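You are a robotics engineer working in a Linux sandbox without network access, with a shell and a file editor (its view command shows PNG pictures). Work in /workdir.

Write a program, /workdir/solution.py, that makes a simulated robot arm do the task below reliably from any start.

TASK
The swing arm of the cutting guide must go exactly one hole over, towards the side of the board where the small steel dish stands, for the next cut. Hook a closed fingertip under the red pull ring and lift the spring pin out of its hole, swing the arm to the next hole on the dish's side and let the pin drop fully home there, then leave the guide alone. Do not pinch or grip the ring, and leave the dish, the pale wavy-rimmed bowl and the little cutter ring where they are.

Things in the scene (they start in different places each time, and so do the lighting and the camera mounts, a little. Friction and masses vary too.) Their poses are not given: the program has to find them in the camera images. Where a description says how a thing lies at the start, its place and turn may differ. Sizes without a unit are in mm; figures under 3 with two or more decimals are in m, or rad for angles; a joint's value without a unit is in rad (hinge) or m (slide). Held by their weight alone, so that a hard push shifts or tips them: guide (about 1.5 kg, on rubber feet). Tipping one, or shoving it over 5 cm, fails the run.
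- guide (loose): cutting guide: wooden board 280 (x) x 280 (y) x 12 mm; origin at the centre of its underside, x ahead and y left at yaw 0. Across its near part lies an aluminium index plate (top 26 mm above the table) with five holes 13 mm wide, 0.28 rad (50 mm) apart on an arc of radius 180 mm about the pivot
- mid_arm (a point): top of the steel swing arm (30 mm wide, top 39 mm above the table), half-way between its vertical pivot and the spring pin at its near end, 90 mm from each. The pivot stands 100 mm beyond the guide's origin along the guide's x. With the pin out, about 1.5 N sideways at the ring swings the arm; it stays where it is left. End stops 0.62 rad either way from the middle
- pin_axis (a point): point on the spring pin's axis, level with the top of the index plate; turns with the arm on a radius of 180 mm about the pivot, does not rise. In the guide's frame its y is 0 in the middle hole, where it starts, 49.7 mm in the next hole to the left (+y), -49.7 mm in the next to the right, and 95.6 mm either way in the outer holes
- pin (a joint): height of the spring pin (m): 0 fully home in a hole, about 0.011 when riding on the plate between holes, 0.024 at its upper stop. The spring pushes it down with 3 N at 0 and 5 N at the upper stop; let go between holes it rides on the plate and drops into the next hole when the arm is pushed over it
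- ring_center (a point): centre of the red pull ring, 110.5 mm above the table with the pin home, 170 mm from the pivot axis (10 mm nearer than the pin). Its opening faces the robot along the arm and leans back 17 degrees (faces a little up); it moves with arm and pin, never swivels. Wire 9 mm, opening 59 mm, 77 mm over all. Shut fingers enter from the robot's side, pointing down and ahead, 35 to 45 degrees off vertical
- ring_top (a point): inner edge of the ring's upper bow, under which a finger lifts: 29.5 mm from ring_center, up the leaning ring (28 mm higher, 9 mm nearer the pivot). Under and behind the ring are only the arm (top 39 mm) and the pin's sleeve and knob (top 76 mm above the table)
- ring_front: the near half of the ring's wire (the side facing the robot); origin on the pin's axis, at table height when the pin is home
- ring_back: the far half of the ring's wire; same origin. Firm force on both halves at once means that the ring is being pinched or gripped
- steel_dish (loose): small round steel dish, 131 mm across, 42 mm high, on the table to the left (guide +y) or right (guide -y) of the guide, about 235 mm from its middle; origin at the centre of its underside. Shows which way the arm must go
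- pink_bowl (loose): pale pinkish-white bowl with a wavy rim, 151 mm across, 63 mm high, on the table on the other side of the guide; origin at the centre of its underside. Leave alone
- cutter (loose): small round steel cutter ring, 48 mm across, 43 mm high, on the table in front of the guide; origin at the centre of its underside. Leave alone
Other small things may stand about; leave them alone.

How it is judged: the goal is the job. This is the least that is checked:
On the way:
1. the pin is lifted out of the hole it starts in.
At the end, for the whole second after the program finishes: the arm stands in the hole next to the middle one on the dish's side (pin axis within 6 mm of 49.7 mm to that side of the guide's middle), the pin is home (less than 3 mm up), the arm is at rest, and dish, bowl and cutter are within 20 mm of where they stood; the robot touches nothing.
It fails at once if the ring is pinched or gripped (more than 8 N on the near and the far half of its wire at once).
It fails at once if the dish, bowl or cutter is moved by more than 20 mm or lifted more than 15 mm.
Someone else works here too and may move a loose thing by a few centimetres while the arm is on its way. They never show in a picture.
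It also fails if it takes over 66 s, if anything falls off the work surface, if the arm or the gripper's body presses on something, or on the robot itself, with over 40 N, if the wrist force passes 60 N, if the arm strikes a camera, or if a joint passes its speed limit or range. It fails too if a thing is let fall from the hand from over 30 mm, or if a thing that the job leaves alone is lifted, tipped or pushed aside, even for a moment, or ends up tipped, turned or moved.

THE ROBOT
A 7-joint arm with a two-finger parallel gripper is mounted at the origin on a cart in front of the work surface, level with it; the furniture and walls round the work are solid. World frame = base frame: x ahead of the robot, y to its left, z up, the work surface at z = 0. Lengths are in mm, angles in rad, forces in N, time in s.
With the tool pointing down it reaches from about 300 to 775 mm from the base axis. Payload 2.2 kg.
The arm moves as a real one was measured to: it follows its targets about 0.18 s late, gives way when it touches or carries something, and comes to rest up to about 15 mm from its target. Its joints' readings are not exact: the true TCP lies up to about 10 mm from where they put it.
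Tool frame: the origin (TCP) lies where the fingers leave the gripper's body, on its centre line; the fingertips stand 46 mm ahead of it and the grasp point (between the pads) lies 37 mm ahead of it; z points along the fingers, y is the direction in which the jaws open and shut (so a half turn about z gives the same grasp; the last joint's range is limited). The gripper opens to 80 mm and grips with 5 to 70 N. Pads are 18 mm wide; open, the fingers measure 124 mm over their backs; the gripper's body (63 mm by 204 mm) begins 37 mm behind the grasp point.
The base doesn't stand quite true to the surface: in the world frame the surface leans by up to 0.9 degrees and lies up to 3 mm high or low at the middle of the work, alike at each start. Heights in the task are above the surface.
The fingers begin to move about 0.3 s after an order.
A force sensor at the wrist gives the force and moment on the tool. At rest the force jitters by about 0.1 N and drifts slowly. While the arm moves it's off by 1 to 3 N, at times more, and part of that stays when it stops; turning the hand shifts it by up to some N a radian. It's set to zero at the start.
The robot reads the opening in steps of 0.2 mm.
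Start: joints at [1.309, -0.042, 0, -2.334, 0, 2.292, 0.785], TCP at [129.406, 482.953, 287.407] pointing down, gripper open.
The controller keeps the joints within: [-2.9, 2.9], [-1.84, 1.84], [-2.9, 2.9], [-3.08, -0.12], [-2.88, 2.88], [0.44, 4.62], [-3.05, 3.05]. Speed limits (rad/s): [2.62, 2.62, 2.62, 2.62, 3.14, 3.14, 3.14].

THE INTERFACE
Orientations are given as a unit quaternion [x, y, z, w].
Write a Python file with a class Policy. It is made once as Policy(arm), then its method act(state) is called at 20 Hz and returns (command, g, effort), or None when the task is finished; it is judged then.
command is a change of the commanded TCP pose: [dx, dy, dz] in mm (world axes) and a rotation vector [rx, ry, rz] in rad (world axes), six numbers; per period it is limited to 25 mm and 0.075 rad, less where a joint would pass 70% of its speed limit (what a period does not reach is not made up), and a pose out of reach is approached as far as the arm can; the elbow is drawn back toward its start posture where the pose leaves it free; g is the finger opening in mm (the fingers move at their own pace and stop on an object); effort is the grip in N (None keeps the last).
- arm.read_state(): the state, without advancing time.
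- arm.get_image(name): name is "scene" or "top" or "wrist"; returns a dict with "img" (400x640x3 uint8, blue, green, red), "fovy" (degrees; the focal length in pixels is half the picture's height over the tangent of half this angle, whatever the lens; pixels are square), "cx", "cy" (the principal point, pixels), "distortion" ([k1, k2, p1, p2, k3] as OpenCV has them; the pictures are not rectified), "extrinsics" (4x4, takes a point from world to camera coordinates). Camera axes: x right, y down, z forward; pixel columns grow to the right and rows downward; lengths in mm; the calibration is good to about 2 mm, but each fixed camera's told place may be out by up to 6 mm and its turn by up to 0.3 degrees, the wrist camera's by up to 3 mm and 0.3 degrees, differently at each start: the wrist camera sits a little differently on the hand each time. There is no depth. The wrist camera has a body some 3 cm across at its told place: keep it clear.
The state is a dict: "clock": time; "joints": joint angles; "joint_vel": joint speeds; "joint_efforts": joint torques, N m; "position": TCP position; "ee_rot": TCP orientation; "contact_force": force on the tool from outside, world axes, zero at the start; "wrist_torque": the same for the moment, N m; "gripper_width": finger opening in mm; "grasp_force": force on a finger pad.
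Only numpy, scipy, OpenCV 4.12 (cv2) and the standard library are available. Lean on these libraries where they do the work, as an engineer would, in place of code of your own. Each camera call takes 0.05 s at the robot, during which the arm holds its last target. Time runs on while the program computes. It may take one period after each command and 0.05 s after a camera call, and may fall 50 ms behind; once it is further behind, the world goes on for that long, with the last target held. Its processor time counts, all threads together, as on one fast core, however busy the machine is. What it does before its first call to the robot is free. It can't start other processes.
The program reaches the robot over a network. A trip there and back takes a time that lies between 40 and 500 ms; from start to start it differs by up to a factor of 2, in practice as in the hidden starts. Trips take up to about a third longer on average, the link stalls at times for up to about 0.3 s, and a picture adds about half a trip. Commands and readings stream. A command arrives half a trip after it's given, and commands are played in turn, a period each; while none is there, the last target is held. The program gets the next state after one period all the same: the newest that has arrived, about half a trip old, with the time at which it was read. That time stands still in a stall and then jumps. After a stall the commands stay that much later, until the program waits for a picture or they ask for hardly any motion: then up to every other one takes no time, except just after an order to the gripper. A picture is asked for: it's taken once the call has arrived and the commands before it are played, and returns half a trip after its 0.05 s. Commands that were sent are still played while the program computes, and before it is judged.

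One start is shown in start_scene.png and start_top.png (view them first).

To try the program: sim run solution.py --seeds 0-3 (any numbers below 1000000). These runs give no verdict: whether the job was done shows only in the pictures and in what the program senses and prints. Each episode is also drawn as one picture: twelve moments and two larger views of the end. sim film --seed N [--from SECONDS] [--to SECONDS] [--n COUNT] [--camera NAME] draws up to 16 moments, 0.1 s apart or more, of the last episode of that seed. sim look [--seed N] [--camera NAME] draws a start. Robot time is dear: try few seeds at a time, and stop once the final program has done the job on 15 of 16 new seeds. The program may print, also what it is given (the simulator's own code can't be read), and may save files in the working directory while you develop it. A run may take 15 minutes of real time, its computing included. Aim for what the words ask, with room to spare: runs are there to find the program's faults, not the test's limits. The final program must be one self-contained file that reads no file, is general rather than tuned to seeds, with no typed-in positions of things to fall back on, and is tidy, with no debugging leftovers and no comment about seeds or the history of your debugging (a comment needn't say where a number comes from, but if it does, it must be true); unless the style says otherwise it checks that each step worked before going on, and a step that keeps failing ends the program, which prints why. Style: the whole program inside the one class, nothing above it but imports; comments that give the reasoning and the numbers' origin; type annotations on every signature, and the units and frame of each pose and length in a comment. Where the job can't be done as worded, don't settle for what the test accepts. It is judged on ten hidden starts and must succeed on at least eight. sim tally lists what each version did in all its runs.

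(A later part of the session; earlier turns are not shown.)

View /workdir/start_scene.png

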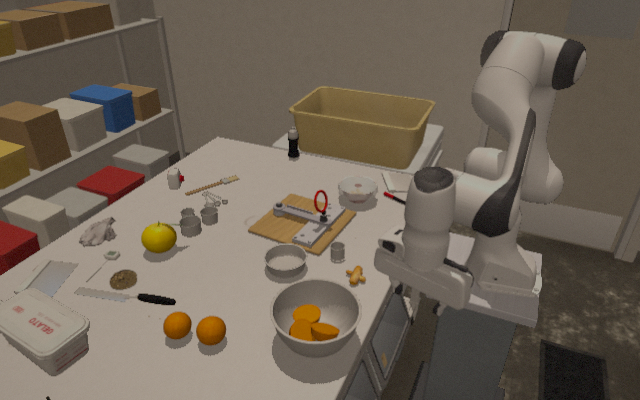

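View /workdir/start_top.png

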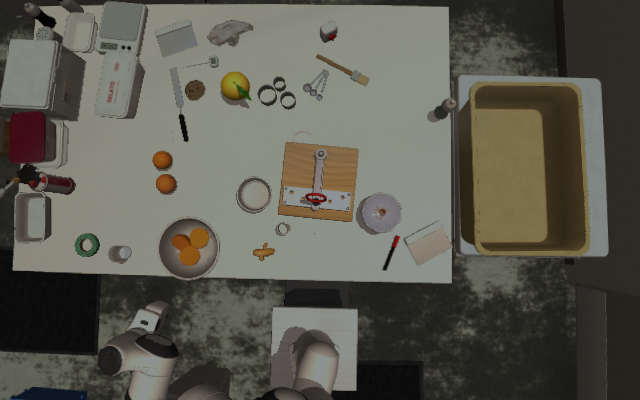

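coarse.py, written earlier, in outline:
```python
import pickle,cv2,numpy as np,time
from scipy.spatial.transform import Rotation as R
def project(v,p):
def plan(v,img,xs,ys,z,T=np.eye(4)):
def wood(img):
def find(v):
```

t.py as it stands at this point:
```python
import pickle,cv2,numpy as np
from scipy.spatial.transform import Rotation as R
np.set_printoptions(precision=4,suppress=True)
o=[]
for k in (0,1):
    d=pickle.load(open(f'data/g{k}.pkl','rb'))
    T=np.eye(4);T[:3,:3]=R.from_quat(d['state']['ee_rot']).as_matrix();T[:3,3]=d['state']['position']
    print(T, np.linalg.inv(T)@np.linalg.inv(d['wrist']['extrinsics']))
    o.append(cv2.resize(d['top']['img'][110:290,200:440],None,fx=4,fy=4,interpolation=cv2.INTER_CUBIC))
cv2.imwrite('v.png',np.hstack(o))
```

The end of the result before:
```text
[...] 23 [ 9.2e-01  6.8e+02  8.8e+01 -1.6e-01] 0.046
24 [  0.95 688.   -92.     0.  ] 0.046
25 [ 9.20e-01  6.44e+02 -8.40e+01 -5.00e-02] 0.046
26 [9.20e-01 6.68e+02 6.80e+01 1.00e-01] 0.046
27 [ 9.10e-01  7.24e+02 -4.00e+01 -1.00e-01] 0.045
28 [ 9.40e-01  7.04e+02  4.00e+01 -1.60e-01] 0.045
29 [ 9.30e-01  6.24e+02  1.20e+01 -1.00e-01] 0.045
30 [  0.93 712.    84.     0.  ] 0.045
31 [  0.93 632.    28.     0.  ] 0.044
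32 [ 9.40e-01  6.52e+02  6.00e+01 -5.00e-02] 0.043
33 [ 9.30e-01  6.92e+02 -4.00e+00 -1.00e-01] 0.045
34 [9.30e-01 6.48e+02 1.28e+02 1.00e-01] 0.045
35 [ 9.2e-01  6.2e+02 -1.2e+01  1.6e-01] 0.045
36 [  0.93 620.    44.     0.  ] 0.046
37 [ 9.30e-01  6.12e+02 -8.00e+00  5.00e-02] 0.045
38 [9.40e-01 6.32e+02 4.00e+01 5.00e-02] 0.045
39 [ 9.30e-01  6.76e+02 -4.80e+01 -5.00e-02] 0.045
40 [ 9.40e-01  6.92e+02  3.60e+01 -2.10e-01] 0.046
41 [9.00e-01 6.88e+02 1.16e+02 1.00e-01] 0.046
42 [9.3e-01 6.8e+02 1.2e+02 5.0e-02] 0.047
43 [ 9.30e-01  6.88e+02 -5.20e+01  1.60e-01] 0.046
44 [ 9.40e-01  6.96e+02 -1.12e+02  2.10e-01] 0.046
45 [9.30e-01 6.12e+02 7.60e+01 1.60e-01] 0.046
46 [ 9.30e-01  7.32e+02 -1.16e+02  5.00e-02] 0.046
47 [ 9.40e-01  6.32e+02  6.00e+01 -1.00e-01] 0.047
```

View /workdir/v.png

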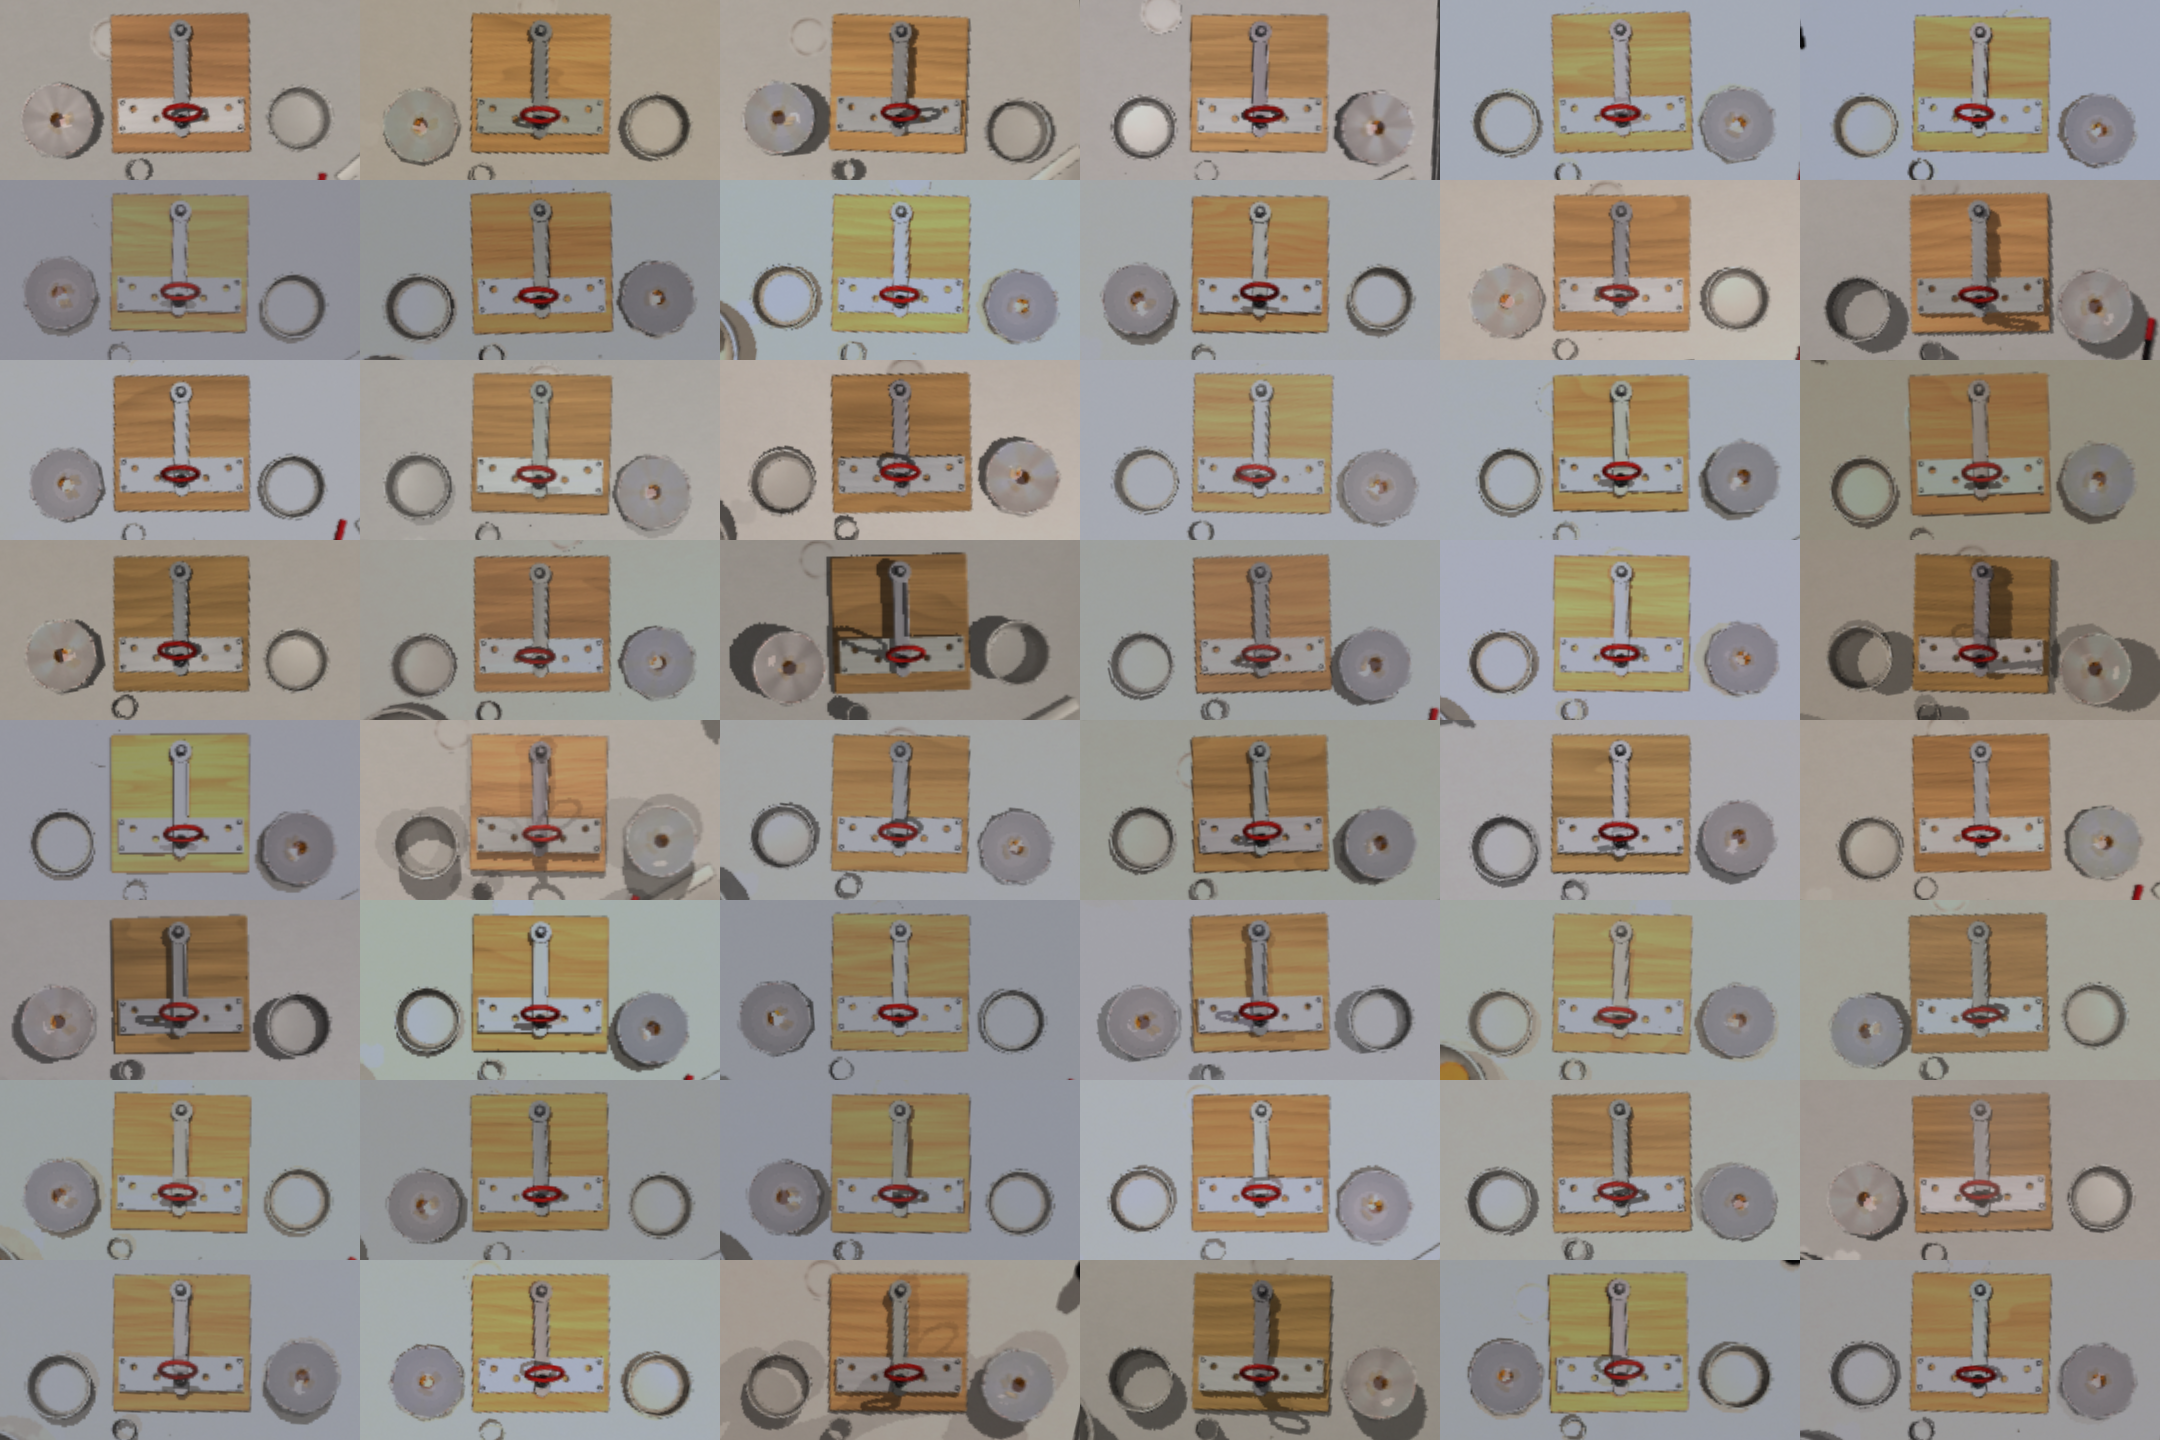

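```bash
cd /workdir; cat > side.py <<'E'
from coarse import *
def rim(v,T,side,rad,z):
    st=2.;m=rad+6
    xs=np.arange(-140-m,100+m,st);ys=side*235+np.arange(-50-m,50+m,st)
    im=plan(v,v['img'],xs,ys,z,T).astype(np.float32)
    g=np.log(im.mean(2)+10)
    gx=cv2.Sobel(g,cv2.CV_32F,0,1);gy=cv2.Sobel(g,cv2.CV_32F,1,0)
    e=(gx+1j*gy)**2; e/=abs(e)+0.15**2
    n=int(m/st);X,Y=np.mgrid[-n:n+1,-n:n+1]*st
    k=(abs(np.hypot(X,Y)-rad)<3)*np.exp(2j*np.arctan2(Y,X));k/=abs(k).sum()
    s=cv2.matchTemplate(np.dstack([e.real,e.imag]).astype(np.float32),np.dstack([k.real,k.imag]).astype(np.float32),cv2.TM_CCORR)
    _,b,_,(j,i)=cv2.minMaxLoc(s)
    p=im[i:i+2*n+1,j:j+2*n+1]
    warm=(p[...,2]-p[...,0])/(p[...,2]+p[...,0]+10)
    r=np.hypot(X,Y)
    return b,np.percentile(warm[r<25],90)-np.median(warm[r<50]),xs[i+n],ys[j+n]
v=pickle.load(open('data/g0.pkl','rb'))['top']
np.set_printoptions(precision=2,suppress=True,linewidth=150)
for k in range(48):
    v['img']=cv2.imread(f'tops/t{k}.png')
    T=pose(*find(v)[1:])
    d={s:rim(v,T,s,64,42) for s in (1,-1)};b={s:rim(v,T,s,74.5,63) for s in (1,-1)}
    size=d[1][0]+b[-1][0]-d[-1][0]-b[1][0]
    best={s:max(d[s],b[s]) for s in (1,-1)}
    print(k,'size %.2f spot %.2f'%(size,best[-1][1]-best[1][1]),np.array([d[1][0],b[1][0],d[-1][0],b[-1][0]]),np.array(best[1][1:]),np.array(best[-1][1:]))
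E
python3 side.py
```

```text
0 size -0.41 spot -0.23 [0.35 0.48 0.6  0.32] [  0.23 -82.5  228.5 ] [   0.  -78. -233.]
1 size -0.51 spot -0.23 [0.32 0.47 0.76 0.41] [  0.23 -90.5  230.5 ] [   0.  -98. -219.]
2 size -0.40 spot -0.12 [0.37 0.42 0.76 0.41] [  0.12 -80.5  214.5 ] [   0. -102. -243.]
3 size 0.42 spot 0.26 [0.53 0.34 0.3  0.53] [  0. -96. 227.] [   0.27  -96.5  -215.5 ]
4 size 0.52 spot 0.26 [0.64 0.35 0.32 0.54] [  0. -84. 225.] [   0.27  -90.5  -227.5 ]
5 size 0.56 spot 0.26 [0.69 0.31 0.39 0.56] [ -0. -92. 225.] [   0.26 -102.5  -231.5 ]
6 size -0.49 spot -0.17 [0.36 0.53 0.71 0.39] [  0.17 -74.5  232.5 ] [   0. -102. -217.]
7 size 0.60 spot 0.25 [0.71 0.38 0.32 0.59] [ -0. -96. 241.] [   0.25  -78.5  -227.5 ]
8 size 0.51 spot 0.30 [0.66 0.37 0.36 0.58] [  0. -76. 227.] [   0.3  -92.5 -233.5]
9 size -0.54 spot -0.27 [0.41 0.61 0.72 0.37] [  0.27 -86.5  236.5 ] [   0.  -90. -233.]
10 size -0.55 spot -0.20 [0.29 0.47 0.74 0.37] [  0.2 -84.5 218.5] [   0.01  -78.   -225.  ]
11 size 0.38 spot 0.23 [0.68 0.46 0.35 0.51] [  0. -98. 243.] [   0.23  -90.5  -223.5 ]
12 size -0.53 spot -0.16 [0.33 0.52 0.75 0.42] [  0.16 -90.5  220.5 ] [   0.  -94. -217.]
13 size 0.50 spot 0.19 [0.66 0.35 0.35 0.54] [  0. -92. 239.] [   0.19 -108.5  -225.5 ]
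14 size 0.57 spot 0.27 [0.7  0.34 0.38 0.59] [  0. -84. 231.] [   0.27  -80.5  -235.5 ]
15 size 0.47 spot 0.19 [0.62 0.33 0.35 0.53] [  0. -84. 223.] [   0.19  -96.5  -229.5 ]
16 size 0.54 spot 0.30 [0.67 0.39 0.39 0.65] [  0. -80. 215.] [   0.3  -78.5 -233.5]
17 size 0.48 spot 0.26 [0.7  0.38 0.36 0.52] [   0. -112.  225.] [   0.26  -92.5  -221.5 ]
18 size -0.40 spot -0.26 [0.36 0.53 0.57 0.34] [  0.26 -74.5  222.5 ] [   0.  -82. -227.]
19 size 0.54 spot 0.18 [0.72 0.37 0.36 0.54] [  0. -90. 227.] [   0.18  -84.5  -231.5 ]
20 size -0.54 spot -0.14 [0.41 0.58 0.77 0.4 ] [  0.14 -98.5  216.5 ] [   0.  -66. -229.]
21 size 0.53 spot 0.22 [0.7  0.33 0.35 0.5 ] [ -0. -94. 235.] [   0.22  -94.5  -217.5 ]
22 size 0.58 spot 0.29 [0.67 0.34 0.34 0.59] [  0. -86. 229.] [   0.29  -78.5  -237.5 ]
23 size 0.39 spot 0.23 [0.64 0.35 0.38 0.48] [  0. -80. 237.] [   0.23 -100.5  -223.5 ]
24 size 0.64 spot 0.33 [0.71 0.39 0.4  0.72] [  0. -96. 235.] [   0.33 -100.5  -223.5 ]
25 size 0.28 spot 0.22 [0.61 0.42 0.35 0.45] [   0.01 -140.    219.  ] [   0.23  -82.5  -231.5 ]
26 size 0.55 spot 0.20 [0.7  0.38 0.33 0.57] [  0.01 -74.   229.  ] [   0.21  -96.5  -225.5 ]
27 size 0.52 spot 0.28 [0.66 0.37 0.42 0.65] [  0. -82. 231.] [   0.29  -92.5  -227.5 ]
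28 size 0.52 spot 0.26 [0.69 0.38 0.37 0.57] [  0. -98. 231.] [   0.26  -80.5  -229.5 ]
29 size 0.56 spot 0.25 [0.68 0.35 0.35 0.59] [  0. -96. 215.] [   0.25  -86.5  -237.5 ]
30 size -0.39 spot -0.26 [0.42 0.59 0.72 0.51] [  0.26 -86.5  234.5 ] [   0.  -90. -233.]
31 size 0.54 spot 0.28 [0.67 0.4  0.36 0.62] [ -0. -88. 225.] [   0.28 -100.5  -215.5 ]
32 size -0.58 spot -0.26 [0.35 0.56 0.73 0.37] [  0.26 -78.5  238.5 ] [   0.  -82. -217.]
33 size -0.39 spot -0.29 [0.36 0.54 0.71 0.5 ] [  0.3 -86.5 226.5] [   0.01  -82.   -209.  ]
34 size 0.47 spot 0.18 [0.66 0.36 0.36 0.53] [  0. -86. 233.] [   0.18  -84.5  -225.5 ]
35 size -0.38 spot -0.16 [0.37 0.47 0.62 0.34] [   0.17 -102.5   226.5 ] [   0.01  -74.   -223.  ]
36 size -0.58 spot -0.27 [0.36 0.61 0.72 0.39] [  0.27 -76.5  230.5 ] [   0.  -90. -229.]
37 size -0.58 spot -0.22 [0.38 0.61 0.68 0.34] [  0.22 -94.5  220.5 ] [   0.  -94. -237.]
38 size -0.51 spot -0.22 [0.33 0.56 0.66 0.38] [  0.22 -76.5  222.5 ] [   0.  -88. -235.]
39 size 0.58 spot 0.31 [0.71 0.38 0.36 0.61] [ -0. -76. 231.] [   0.31  -92.5  -217.5 ]
40 size 0.53 spot 0.23 [0.65 0.36 0.32 0.55] [  0.01 -86.   225.  ] [   0.24  -90.5  -231.5 ]
41 size -0.53 spot -0.23 [0.32 0.49 0.71 0.35] [  0.23 -84.5  216.5 ] [   0.  -78. -237.]
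42 size 0.37 spot 0.20 [0.67 0.45 0.38 0.53] [   0. -108.  231.] [   0.2  -72.5 -241.5]
43 size -0.61 spot -0.24 [0.29 0.56 0.71 0.38] [  0.25 -86.5  222.5 ] [   0.01  -86.   -221.  ]
44 size 0.32 spot 0.35 [0.68 0.43 0.34 0.42] [   0. -116.  255.] [   0.35  -86.5  -223.5 ]
45 size 0.24 spot 0.00 [0.69 0.52 0.39 0.47] [  0. -80. 237.] [   0.01 -130.5  -253.5 ]
46 size -0.62 spot -0.29 [0.33 0.58 0.79 0.42] [  0.29 -80.5  226.5 ] [  -0.  -72. -231.]
47 size 0.59 spot 0.24 [0.66 0.36 0.32 0.61] [  0. -68. 229.] [   0.24  -84.5  -227.5 ]
```

```bash
cd /workdir; (sed '/^if __name__/,$d' coarse.py; cat <<'E'
import os
class Policy:
    def __init__(s,arm):
        s.arm=arm;s.gen=s.run();s.log=[];s.imgs=[]
    def act(s,st):
        s.st=st
        c=next(s.gen,None)
        s.log.append((st,s.p.copy(),s.r.as_quat()))
        if c is None:
            k=0
            while os.path.exists(f'/workdir/data/e{k}.pkl'): k+=1
            pickle.dump((s.log,s.imgs),open(f'/workdir/data/e{k}.pkl','wb'))
            return None
        return c,0,20
    def move(s,p,r,T):
        n=int(T*20);p0=s.p.copy();r0=s.r;rv=(r*r0.inv()).as_rotvec()
        for i in range(1,n+1):
            u=i/n;u=u*u*(3-2*u)
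            q=p0+(p-p0)*u;rr=R.from_rotvec(rv*u)*r0
            c=np.r_[q-s.p,(rr*s.r.inv()).as_rotvec()];s.p=q;s.r=rr
            yield c
    def wait(s,T):
        for i in range(int(T*20)): yield np.zeros(6)
    def snap(s,n):
        v=s.arm.get_image('wrist');s.imgs.append((v,s.st))
        print(n,round(s.st['clock'],2),(s.st['position']-s.p).round(1),np.degrees((R.from_quat(s.st['ee_rot'])*s.r.inv()).as_rotvec()).round(2),s.st['contact_force'].round(1),s.st['joints'].round(2))
    def run(s):
        s.p=s.st['position'].copy();s.r=R.from_quat(s.st['ee_rot'])
        v=s.arm.get_image('top');b=find(v);print(b);T=pose(*b[1:])
        th=np.radians(40)
        r=R.from_euler('z',b[3])*R.from_euler('y',-th)*R.from_euler('x',np.pi)
        W=lambda *p:T[:3,:3]@p+T[:3,3]
        yield from s.move(W(-120,0,250),r,4)
        yield from s.wait(1.5);s.snap('look')
        yield from s.move(W(-70-52,0,185),r,1.5)
        yield from s.wait(1.5);s.snap('pre')
        for d in ([0,0,2],[0,0,2],[0,0,4],[0,0,8],[0,2,0],[0,2,0],[0,4,0],[0,30,0],[0,-4,0],[0,0,-4],[0,0,-8],[4,0,0],[-4,0,0]):
            yield from s.move(s.p+d,r,.5)
            yield from s.wait(1.)
            print(d,(s.st['position']-s.p).round(1),s.st['contact_force'].round(1))
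        s.snap('end')
E
) > explore.py; sim run explore.py --seeds 0
```

```text
seed 0: ran (30.17 s)
  peaks (forces smoothed over 0.04 s; joint_speed as a share of its limit): {'wrist_N': 0.63, 'joint_speed': 0.39}
  printed:
    (0.9457871913909912, np.float64(668.0), np.float64(-60.0), np.float64(-0.20943951023931956))
    look 5.61 [-6.4  1.2 -0.5] [-0.92  0.56 -0.17] [ 1.2 -1.9  1.3] [-0.24  0.15  0.02 -2.3  -1.7   3.13  2.46]
    pre 8.79 [-4.2  2.   1.7] [ 0.32 -0.07 -0.56] [ 1.3 -2.   1.3] [-0.63  0.33  0.46 -2.23 -2.16  3.    2.88]
    [0, 0, 2] [-2.6  1.4  2. ] [ 1.1 -2.   1.2]
    [0, 0, 2] [-1.3  1.4  2.1] [ 1.2 -1.9  1.2]
    [0, 0, 4] [-0.4  1.5 -0.9] [ 1.1 -1.9  1.3]
    [0, 0, 8] [ 1.6  1.9 -6.5] [ 1.  -2.1  1.2]
    [0, 2, 0] [ 1.7 -0.1 -6.5] [ 1.  -2.1  1.2]
    [0, 2, 0] [ 1.9  0.5 -6.3] [ 1.  -2.   1.2]
    [0, 4, 0] [ 2.4  0.4 -6.2] [ 1.  -2.   1.4]
    [0, 30, 0] [ 2.9  0.9 -5.9] [ 1.2 -2.2  1.4]
    [0, -4, 0] [ 2.7  0.1 -6.7] [ 1.2 -1.7  1.3]
    [0, 0, -4] [ 2.5 -0.1 -3.6] [ 1.5 -1.8  1.5]
    [0, 0, -8] [ 0.1 -0.2  2.2] [ 1.1 -1.8  1.3]
    [4, 0, 0] [-4.  -0.1  1.6] [ 1.2 -1.9  1.3]
    [-4, 0, 0] [-0.  -0.1  1.6] [ 1.  -1.8  1.6]
    end 28.42 [-0.  -0.1  1.6] [-0.58  0.25  0.4 ] [ 1.  -1.8  1.6] [-0.55  0.31  0.44 -2.24 -2.05  2.96  2.81]
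seed 0 drawn, picture: /workdir/pics/film_3_0.png
1 run
```

View /workdir/pics/film_3_0.png

```bash
cd /workdir; cat > t.py <<'E'
import pickle,cv2,numpy as np
np.set_printoptions(precision=2,suppress=True,linewidth=170)
log,im=pickle.load(open('data/e0.pkl','rb'))
cv2.imwrite('v.png',cv2.resize(np.hstack([v['img'] for v,_ in im[:2]]),None,fx=1.5,fy=1.5))
for st,p,q in log[:240:4]+log[240::30]: print('%.2f'%st['clock'],st['joints'],p,st['position']-p,st['contact_force'],st['gripper_width'])
E
python3 t.py
```

View /workdir/v.png

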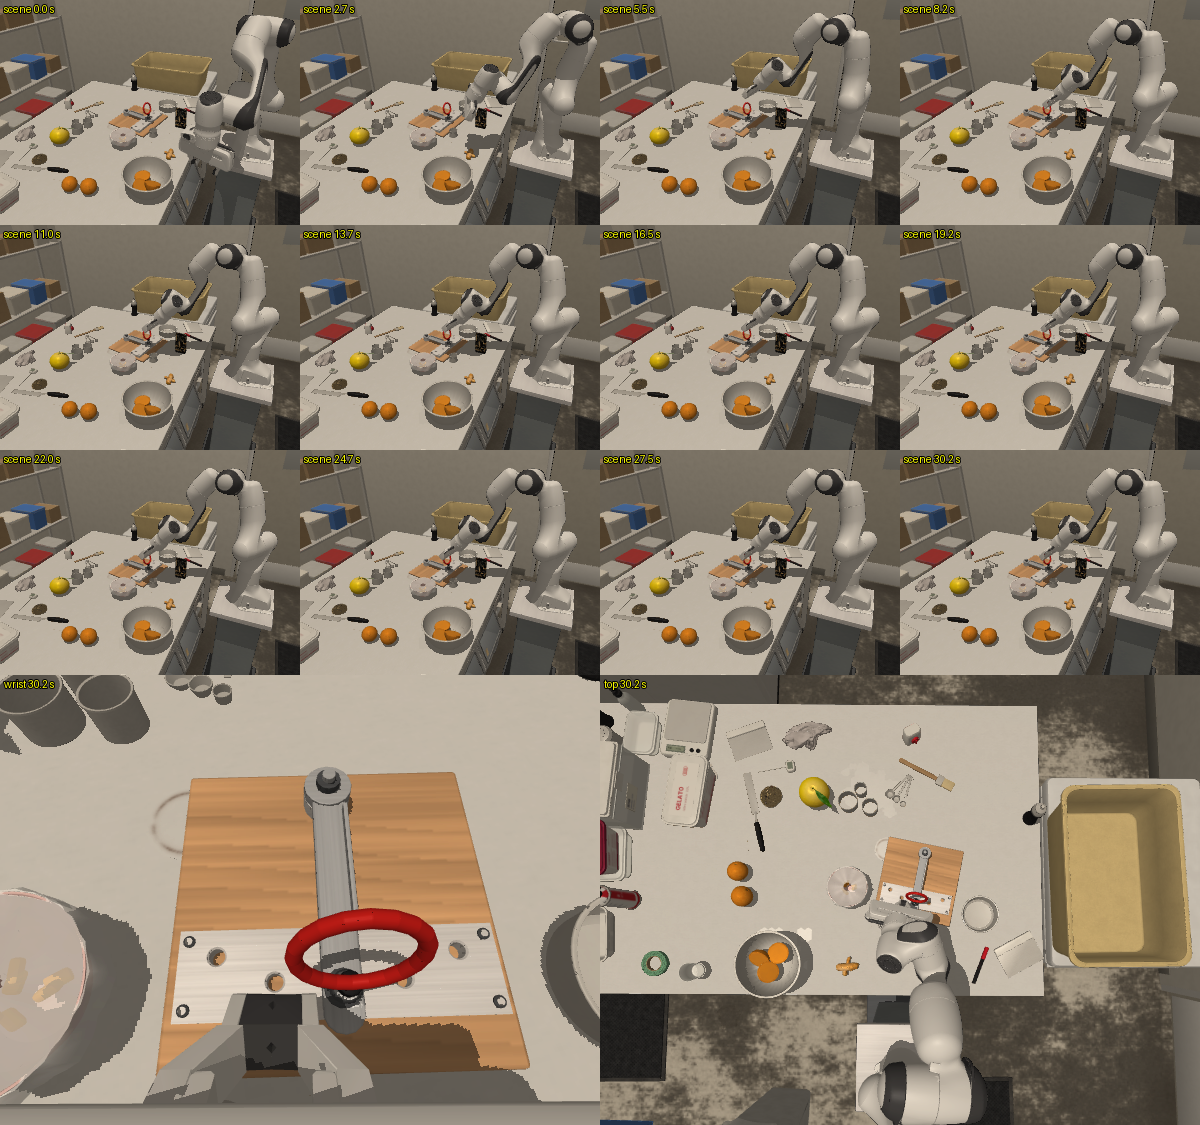

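```text
0.00 [ 1.31 -0.04  0.   -2.33 -0.    2.29  0.79] [129.51 482.42 285.89] [-0.2   0.24  0.02] [0. 0. 0.] 80.608
0.27 [ 1.31 -0.04  0.   -2.33  0.    2.29  0.79] [134.05 476.85 285.5 ] [-4.74  5.82  0.39] [ 0.01 -0.08 -0.07] 80.608
0.52 [ 1.31 -0.04 -0.   -2.34  0.    2.29  0.79] [144.11 464.48 284.64] [-14.36  17.63   0.75] [-0.1   0.16 -0.07] 78.776
0.72 [ 1.3  -0.04 -0.01 -2.35 -0.    2.3   0.79] [159.08 446.09 283.37] [-23.63  31.79  -1.35] [-1.06 -0.11  0.07] 60.685
0.91 [ 1.29 -0.05 -0.02 -2.38 -0.02  2.32  0.8 ] [178.31 422.46 281.73] [-29.29  44.8   -3.71] [-0.19 -0.1  -1.03] 41.449
1.11 [ 1.26 -0.09 -0.04 -2.43 -0.05  2.36  0.84] [201.17 394.37 279.78] [-34.    53.73  -3.17] [ 0.25  0.73 -0.1 ] 21.526
1.32 [ 1.21 -0.14 -0.05 -2.5  -0.1   2.41  0.89] [227.03 362.59 277.58] [-37.25  59.08  -1.92] [-1.3   0.09 -0.47] 2.061
1.52 [ 1.15 -0.2  -0.07 -2.57 -0.16  2.46  0.94] [255.27 327.89 275.17] [-40.26  63.59  -1.23] [ 1.12  1.32 -0.23] 0.458
1.72 [ 1.07 -0.25 -0.09 -2.64 -0.23  2.52  0.99] [285.24 291.06 272.62] [-42.42  66.44  -0.75] [1.18 1.61 0.13] 0.458
1.91 [ 0.97 -0.29 -0.1  -2.7  -0.3   2.58  1.04] [316.32 252.87 269.97] [-45.23  69.29  -0.12] [ 1.46 -0.79  0.67] 0.458
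2.11 [ 0.86 -0.32 -0.11 -2.76 -0.38  2.65  1.1 ] [347.87 214.1  267.28] [-46.36  69.1    0.43] [ 0.88 -0.1   0.98] 0.458
2.32 [ 0.72 -0.32 -0.12 -2.79 -0.46  2.74  1.15] [379.26 175.52 264.6 ] [-45.87  65.96   0.95] [0.48 1.21 2.59] 0.458
2.51 [ 0.59 -0.32 -0.12 -2.81 -0.55  2.82  1.21] [409.87 137.92 262.  ] [-49.01  63.91   4.68] [-0.05 -1.83 -0.62] 0.458
2.71 [ 0.44 -0.3  -0.12 -2.81 -0.65  2.91  1.29] [439.05 102.06 259.51] [-51.65  58.32   8.26] [ 1.17  0.18 -0.05] 0.458
2.92 [ 0.27 -0.25 -0.1  -2.8  -0.77  3.01  1.4 ] [466.18  68.72 257.2 ] [-54.51  50.24   6.79] [ 2.66 -1.51  0.47] 0.458
3.12 [ 0.1  -0.18 -0.05 -2.74 -0.95  3.07  1.57] [490.62  38.68 255.11] [-53.24  46.18   6.93] [ 2.   -1.23  0.43] 0.458
3.32 [-0.03 -0.11 -0.01 -2.65 -1.17  3.11  1.81] [511.74  12.73 253.31] [-49.41  41.24   6.15] [ 2.57 -3.7   0.8 ] 0.458
3.51 [-0.1  -0.04 -0.01 -2.55 -1.37  3.12  2.03] [528.92  -8.38 251.85] [-44.14  36.94   4.99] [ 2.12 -1.32  0.08] 0.458
3.72 [-0.13  0.03 -0.03 -2.46 -1.52  3.13  2.22] [541.51 -23.85 250.78] [-34.67  29.74   3.68] [ 0.84 -2.26  1.25] 0.458
3.91 [-0.14  0.08 -0.04 -2.39 -1.61  3.13  2.34] [548.89 -32.92 250.15] [-25.66  20.89   2.28] [ 2.1  -1.89  0.66] 0.458
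4.12 [-0.16  0.12 -0.05 -2.34 -1.67  3.13  2.42] [550.62 -35.05 250.  ] [-14.66   9.13   0.54] [ 1.73 -2.79  1.36] 0.458
4.31 [-0.17  0.14 -0.05 -2.31 -1.69  3.13  2.46] [550.62 -35.05 250.  ] [-8.29  1.77 -0.64] [ 1.47 -2.06  0.84] 0.458
4.52 [-0.18  0.15 -0.04 -2.3  -1.69  3.13  2.46] [550.62 -35.05 250.  ] [-6.55  0.21 -1.11] [ 1.12 -1.95  0.92] 0.458
4.72 [-0.19  0.15 -0.03 -2.3  -1.69  3.13  2.46] [550.62 -35.05 250.  ] [-6.45  0.88 -0.96] [ 1.03 -1.95  1.16] 0.458
4.92 [-0.2   0.15 -0.02 -2.3  -1.69  3.13  2.46] [550.62 -35.05 250.  ] [-6.42  0.97 -0.84] [ 1.18 -1.86  1.32] 0.458
5.12 [-0.21  0.15 -0.01 -2.3  -1.7   3.13  2.46] [550.62 -35.05 250.  ] [-6.42  1.   -0.73] [ 0.94 -1.99  1.15] 0.458
5.32 [-0.22  0.15  0.   -2.3  -1.7   3.13  2.46] [550.62 -35.05 250.  ] [-6.42  1.09 -0.66] [ 1.   -2.09  1.13] 0.458
5.52 [-0.23  0.15  0.01 -2.3  -1.7   3.13  2.46] [550.62 -35.05 250.  ] [-6.41  1.15 -0.55] [ 0.89 -2.16  1.32] 0.458
5.89 [-0.24  0.15  0.02 -2.3  -1.7   3.13  2.46] [550.57 -35.04 248.18] [-6.34  1.23  1.43] [ 0.93 -2.1   1.25] 0.458
6.10 [-0.25  0.15  0.03 -2.3  -1.7   3.13  2.47] [550.35 -34.99 241.03] [-6.59  1.25  8.08] [ 1.34 -1.65  1.52] 0.458
6.30 [-0.26  0.15  0.04 -2.3  -1.76  3.13  2.52] [550.03 -34.92 230.19] [-7.99  1.5  14.94] [ 0.69 -2.55  1.52] 0.458
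6.49 [-0.28  0.17  0.07 -2.28 -1.85  3.13  2.61] [549.64 -34.84 217.5 ] [-9.26  1.77 19.32] [ 0.47 -1.87  0.82] 0.458
6.70 [-0.32  0.2   0.12 -2.26 -1.96  3.11  2.72] [549.26 -34.76 204.81] [-9.59  1.41 19.36] [ 2.22 -2.09  1.99] 0.458
6.90 [-0.37  0.24  0.18 -2.24 -2.05  3.09  2.8 ] [548.94 -34.69 193.97] [-9.18  1.37 17.15] [ 0.71 -2.    2.39] 0.458
7.10 [-0.42  0.27  0.24 -2.23 -2.12  3.06  2.86] [548.72 -34.65 186.82] [-8.77  1.36 12.28] [ 1.38 -1.64  1.75] 0.458
7.29 [-0.47  0.29  0.29 -2.23 -2.15  3.04  2.89] [548.67 -34.63 185.  ] [-8.41  1.3   5.19] [ 0.88 -1.92  0.92] 0.458
7.49 [-0.51  0.31  0.33 -2.23 -2.16  3.03  2.89] [548.67 -34.63 185.  ] [-7.91  1.34  0.29] [ 1.23 -1.93  1.44] 0.458
7.70 [-0.54  0.31  0.36 -2.23 -2.16  3.02  2.89] [548.67 -34.63 185.  ] [-7.14  1.61  0.19] [ 1.19 -1.84  1.14] 0.458
7.90 [-0.56  0.31  0.38 -2.23 -2.16  3.01  2.89] [548.67 -34.63 185.  ] [-6.32  1.83  1.18] [ 1.19 -1.64  1.42] 0.458
8.10 [-0.58  0.32  0.4  -2.23 -2.16  3.01  2.89] [548.67 -34.63 185.  ] [-5.71  1.94  1.44] [ 1.38 -1.78  1.47] 0.458
8.29 [-0.6   0.32  0.42 -2.23 -2.16  3.    2.89] [548.67 -34.63 185.  ] [-5.26  2.03  1.46] [ 1.32 -1.94  1.14] 0.458
8.49 [-0.61  0.32  0.44 -2.23 -2.16  3.    2.89] [548.67 -34.63 185.  ] [-4.8   2.09  1.58] [ 1.18 -2.04  1.33] 0.458
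8.69 [-0.63  0.32  0.45 -2.23 -2.16  3.    2.89] [548.67 -34.63 185.  ] [-4.42  2.09  1.7 ] [ 1.04 -2.05  1.33] 0.458
9.05 [-0.65  0.33  0.47 -2.23 -2.16  2.99  2.88] [548.67 -34.63 185.43] [-3.93  1.89  1.33] [ 1.01 -2.22  1.28] 0.458
9.24 [-0.65  0.33  0.48 -2.23 -2.16  2.99  2.88] [548.67 -34.63 186.57] [-3.79  1.92  0.3 ] [ 1.03 -2.01  1.16] 0.458
9.45 [-0.66  0.33  0.49 -2.23 -2.16  2.99  2.87] [548.67 -34.63 187.  ] [-3.53  1.9   0.66] [ 1.13 -1.99  1.32] 0.458
9.65 [-0.67  0.33  0.5  -2.23 -2.16  2.99  2.87] [548.67 -34.63 187.  ] [-3.33  1.6   1.4 ] [ 1.23 -2.34  1.37] 0.458
9.85 [-0.68  0.33  0.5  -2.23 -2.16  2.99  2.87] [548.67 -34.63 187.  ] [-3.09  1.54  1.9 ] [ 1.19 -2.07  1.48] 0.458
10.05 [-0.68  0.33  0.51 -2.23 -2.16  2.99  2.86] [548.67 -34.63 187.  ] [-2.87  1.53  2.03] [ 1.03 -2.11  1.16] 0.458
10.25 [-0.69  0.33  0.52 -2.23 -2.16  2.99  2.86] [548.67 -34.63 187.  ] [-2.72  1.5   2.  ] [ 0.85 -2.1   1.48] 0.458
10.45 [-0.69  0.33  0.52 -2.23 -2.16  2.98  2.86] [548.67 -34.63 187.06] [-2.56  1.44  1.94] [ 1.1  -2.01  1.19] 0.458
10.64 [-0.7   0.34  0.53 -2.23 -2.16  2.98  2.86] [548.67 -34.63 188.  ] [-2.38  1.45  1.07] [ 1.05 -2.29  1.21] 0.458
10.85 [-0.7   0.34  0.53 -2.23 -2.16  2.98  2.85] [548.67 -34.63 188.94] [-2.18  1.43  0.36] [ 0.98 -2.21  1.22] 0.458
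11.04 [-0.71  0.34  0.53 -2.23 -2.15  2.98  2.85] [548.67 -34.63 189.  ] [-1.87  1.45  0.82] [ 1.14 -2.08  1.33] 0.458
11.25 [-0.71  0.34  0.54 -2.23 -2.15  2.98  2.84] [548.67 -34.63 189.  ] [-1.64  1.49  1.24] [ 1.09 -2.06  1.21] 0.458
11.45 [-0.71  0.34  0.54 -2.23 -2.15  2.98  2.84] [548.67 -34.63 189.  ] [-1.56  1.44  1.5 ] [ 0.94 -2.06  1.07] 0.458
11.65 [-0.71  0.34  0.54 -2.23 -2.15  2.98  2.84] [548.67 -34.63 189.  ] [-1.46  1.41  1.79] [ 1.07 -1.92  1.36] 0.458
11.85 [-0.71  0.34  0.54 -2.23 -2.15  2.98  2.84] [548.67 -34.63 189.  ] [-1.4  1.4  2. ] [ 0.99 -2.14  1.27] 0.458
12.05 [-0.72  0.34  0.54 -2.23 -2.15  2.98  2.84] [548.67 -34.63 189.86] [-1.3   1.37  1.34] [ 0.98 -1.99  1.05] 0.458
12.25 [-0.72  0.34  0.55 -2.23 -2.15  2.98  2.84] [548.67 -34.63 192.14] [-1.17  1.34 -0.73] [ 1.2  -1.87  1.17] 0.458
12.45 [-0.72  0.34  0.55 -2.23 -2.14  2.98  2.83] [548.67 -34.63 193.  ] [-0.82  1.43 -1.26] [ 0.86 -1.99  1.3 ] 0.458
13.95 [-0.72  0.34  0.55 -2.23 -2.11  2.98  2.8 ] [548.67 -34.63 201.  ] [ 0.63  1.87 -8.12] [ 0.71 -1.95  1.34] 0.458
15.44 [-0.72  0.33  0.55 -2.23 -2.09  2.98  2.79] [548.67 -32.63 201.  ] [ 1.62 -0.15 -6.51] [ 0.97 -1.98  1.31] 0.458
16.95 [-0.72  0.33  0.55 -2.23 -2.09  2.98  2.79] [548.67 -30.63 201.  ] [ 1.77 -0.95 -6.39] [ 1.23 -2.29  1.19] 0.458
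18.45 [-0.71  0.33  0.54 -2.23 -2.09  2.98  2.79] [548.67 -26.63 201.  ] [ 2.16 -1.52 -6.22] [ 0.82 -2.23  1.35] 0.458
19.95 [-0.67  0.33  0.53 -2.23 -2.05  2.98  2.79] [548.67   3.37 201.  ] [  3.38 -14.55  -5.55] [ 0.98 -3.22  1.6 ] 0.458
21.44 [-0.58  0.31  0.48 -2.24 -2.03  2.96  2.79] [548.67  -0.63 201.  ] [ 2.77  2.63 -6.29] [ 1.01 -1.76  1.67] 0.458
22.95 [-0.56  0.31  0.45 -2.24 -2.03  2.96  2.79] [548.67  -0.63 197.  ] [ 2.58 -0.01 -3.08] [ 1.18 -1.67  1.3 ] 0.458
24.44 [-0.55  0.31  0.44 -2.24 -2.03  2.96  2.79] [548.67  -0.63 189.  ] [ 2.44 -0.1   4.33] [ 1.25 -1.8   1.28] 0.458
25.95 [-0.55  0.31  0.44 -2.24 -2.05  2.96  2.81] [552.67  -0.63 189.  ] [-3.91 -0.15  2.02] [ 1.22 -1.79  1.49] 0.458
27.44 [-0.55  0.31  0.44 -2.24 -2.05  2.96  2.81] [548.67  -0.63 189.  ] [-0.   -0.07  1.63] [ 1.02 -1.8   1.4 ] 0.458
```

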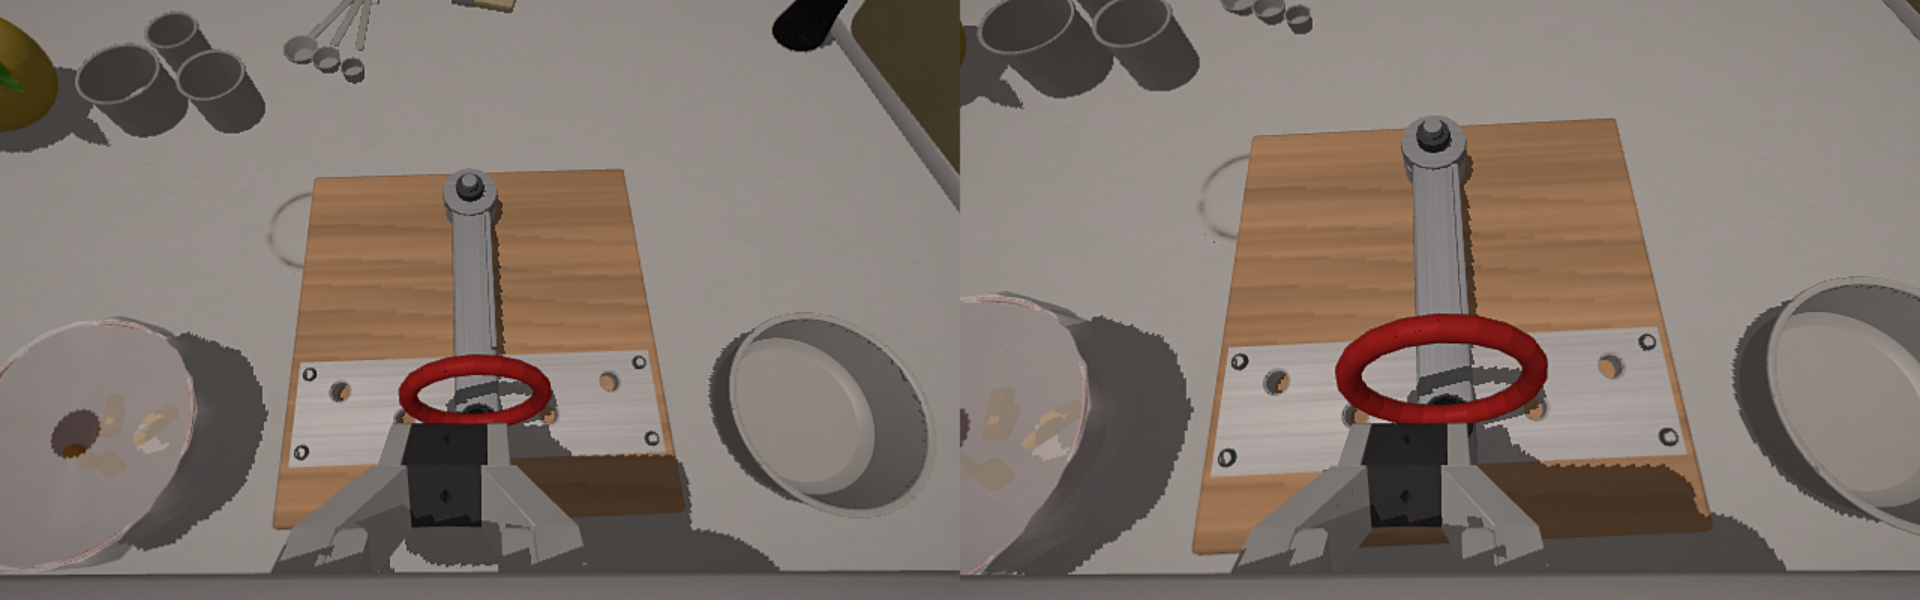

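```bash
cd /workdir; cat > kin.py <<'E'
import numpy as np,pickle
from scipy.spatial.transform import Rotation as R
np.set_printoptions(precision=3,suppress=True,linewidth=170)
A=[0,0,0,.0825,-.0825,0,.088];D=[.333,0,.316,0,.384,0,0];AL=np.array([0,-1,1,1,-1,1,1])*np.pi/2
Q0=np.array([1.309,-0.042,0,-2.334,0,2.292,0.785])
LO=np.array([-2.9,-1.84,-2.9,-3.08,-2.88,.44,-3.05]);HI=np.array([2.9,1.84,2.9,-.12,2.88,4.62,3.05])
E=np.eye(4);E[:3,:3]=R.from_euler('z',-np.pi/4).as_matrix();E[2,3]=.107+.066
def fk(q,frames=False):
    T=np.eye(4);F=[]
    for a,d,al,t in zip(A,D,AL,q):
        c,s,ca,sa=np.cos(t),np.sin(t),np.cos(al),np.sin(al)
        T=T@np.array([[c,-s,0,a],[s*ca,c*ca,-sa,-d*sa],[s*sa,c*sa,ca,d*ca],[0,0,0,1]]);F.append(T)
    T=T@E;F=np.array(F)
    J=np.vstack([np.cross(F[:,:3,2],T[:3,3]-F[:,:3,3]).T,F[:,:3,2].T])
    return (T,J,F) if frames else (T,J)
if __name__=='__main__':
    log,im=pickle.load(open('data/e0.pkl','rb'))
    for i in (0,100,560):
        st=log[i][0];print(fk(st['joints'])[0][:3,3]*1000-st['position'])
    for i in list(range(92,112,6))+list(range(155,250,8))+[320,345,470,560]:
        q=log[i][0]['joints'];T,J=fk(q);u,s,vt=np.linalg.svd(J);n=vt[-1]*np.sign(vt[-1][2])
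        v=(log[i+2][0]['joints']-log[i-2][0]['joints'])/.2
        print(i,q,'smin %.3f'%s[-1],n,'v %.3f'%(v@n),n*(Q0-q))
E
python3 kin.py
```

```text
[ 0. -0.  0.]
[-0. -0. -0.]
[-0. -0. -0.]
92 [-0.193  0.146 -0.026 -2.304 -1.695  3.131  2.462] smin 0.051 [-0.693 -0.006  0.713 -0.013 -0.006 -0.089 -0.051] v 0.081 [-1.042  0.001  0.019  0.    -0.01   0.074  0.086]
98 [-0.209  0.146 -0.011 -2.304 -1.695  3.131  2.462] smin 0.051 [-0.693 -0.004  0.713 -0.013 -0.006 -0.089 -0.051] v 0.070 [-1.052  0.001  0.008  0.    -0.01   0.074  0.086]
104 [-0.223  0.146  0.004 -2.304 -1.695  3.131  2.462] smin 0.051 [-0.693 -0.003  0.713 -0.013 -0.006 -0.089 -0.051] v 0.062 [-1.062  0.    -0.003  0.    -0.009  0.074  0.086]
110 [-0.235  0.146  0.016 -2.304 -1.696  3.131  2.462] smin 0.051 [-0.693 -0.001  0.713 -0.013 -0.005 -0.089 -0.051] v 0.091 [-1.071  0.    -0.011  0.    -0.009  0.074  0.086]
155 [-0.573  0.315  0.399 -2.225 -2.163  3.01   2.89 ] smin 0.091 [-0.645  0.068  0.648 -0.07   0.169 -0.161 -0.317] v 0.131 [-1.213 -0.024 -0.258  0.008  0.365  0.115  0.667]
163 [-0.609  0.322  0.435 -2.225 -2.163  3.001  2.89 ] smin 0.094 [-0.643  0.078  0.648 -0.071  0.166 -0.165 -0.318] v 0.112 [-1.233 -0.028 -0.282  0.008  0.358  0.117  0.67 ]
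171 [-0.645  0.329  0.473 -2.225 -2.163  2.993  2.88 ] smin 0.096 [-0.641  0.089  0.646 -0.071  0.163 -0.171 -0.32 ] v 0.129 [-1.253 -0.033 -0.306  0.008  0.353  0.12   0.671]
179 [-0.659  0.33   0.487 -2.225 -2.163  2.991  2.874] smin 0.097 [-0.64   0.092  0.646 -0.071  0.163 -0.172 -0.322] v 0.050 [-1.26  -0.034 -0.314  0.008  0.352  0.12   0.672]
187 [-0.673  0.33   0.5   -2.225 -2.163  2.99   2.867] smin 0.097 [-0.639  0.096  0.645 -0.072  0.163 -0.173 -0.322] v 0.047 [-1.267 -0.036 -0.323  0.008  0.352  0.121  0.671]
195 [-0.686  0.333  0.514 -2.225 -2.163  2.986  2.863] smin 0.098 [-0.638  0.1    0.645 -0.072  0.162 -0.175 -0.323] v 0.043 [-1.274 -0.037 -0.331  0.008  0.35   0.122  0.672]
203 [-0.697  0.335  0.524 -2.225 -2.162  2.984  2.858] smin 0.098 [-0.638  0.103  0.645 -0.072  0.161 -0.177 -0.324] v 0.036 [-1.279 -0.039 -0.338  0.008  0.347  0.123  0.671]
211 [-0.705  0.336  0.532 -2.225 -2.155  2.983  2.849] smin 0.098 [-0.638  0.106  0.645 -0.072  0.158 -0.179 -0.322] v 0.034 [-1.284 -0.04  -0.343  0.008  0.34   0.124  0.664]
219 [-0.71   0.336  0.537 -2.225 -2.15   2.983  2.843] smin 0.098 [-0.638  0.107  0.646 -0.072  0.156 -0.18  -0.32 ] v 0.017 [-1.287 -0.041 -0.347  0.008  0.336  0.124  0.659]
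227 [-0.714  0.336  0.541 -2.225 -2.15   2.983  2.841] smin 0.098 [-0.637  0.108  0.646 -0.072  0.156 -0.181 -0.32 ] v 0.015 [-1.29  -0.041 -0.35   0.008  0.335  0.125  0.658]
235 [-0.718  0.336  0.545 -2.225 -2.149  2.982  2.84 ] smin 0.099 [-0.637  0.109  0.646 -0.072  0.155 -0.181 -0.32 ] v 0.014 [-1.292 -0.041 -0.352  0.008  0.334  0.125  0.657]
243 [-0.719  0.336  0.546 -2.225 -2.133  2.982  2.825] smin 0.098 [-0.639  0.11   0.649 -0.071  0.149 -0.183 -0.313] v 0.015 [-1.295 -0.042 -0.355  0.008  0.317  0.126  0.638]
320 [-0.72   0.334  0.546 -2.225 -2.091  2.982  2.788] smin 0.097 [-0.643  0.111  0.659 -0.067  0.129 -0.187 -0.29 ] v 0.000 [-1.304 -0.042 -0.36   0.007  0.271  0.129  0.582]
345 [-0.713  0.333  0.545 -2.225 -2.089  2.982  2.788] smin 0.097 [-0.643  0.11   0.659 -0.067  0.128 -0.187 -0.289] v -0.008 [-1.301 -0.041 -0.359  0.007  0.268  0.129  0.578]
470 [-0.552  0.308  0.443 -2.237 -2.027  2.965  2.788] smin 0.098 [-0.662  0.082  0.682 -0.053  0.081 -0.175 -0.223] v -0.008 [-1.232 -0.029 -0.302  0.005  0.164  0.118  0.446]
Traceback (most recent call last):
  File "/workdir/kin.py", line 22, in <module>
    v=(log[i+2][0]['joints']-log[i-2][0]['joints'])/.2
       ~~~^^^^^
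IndexError: list index out of range
```

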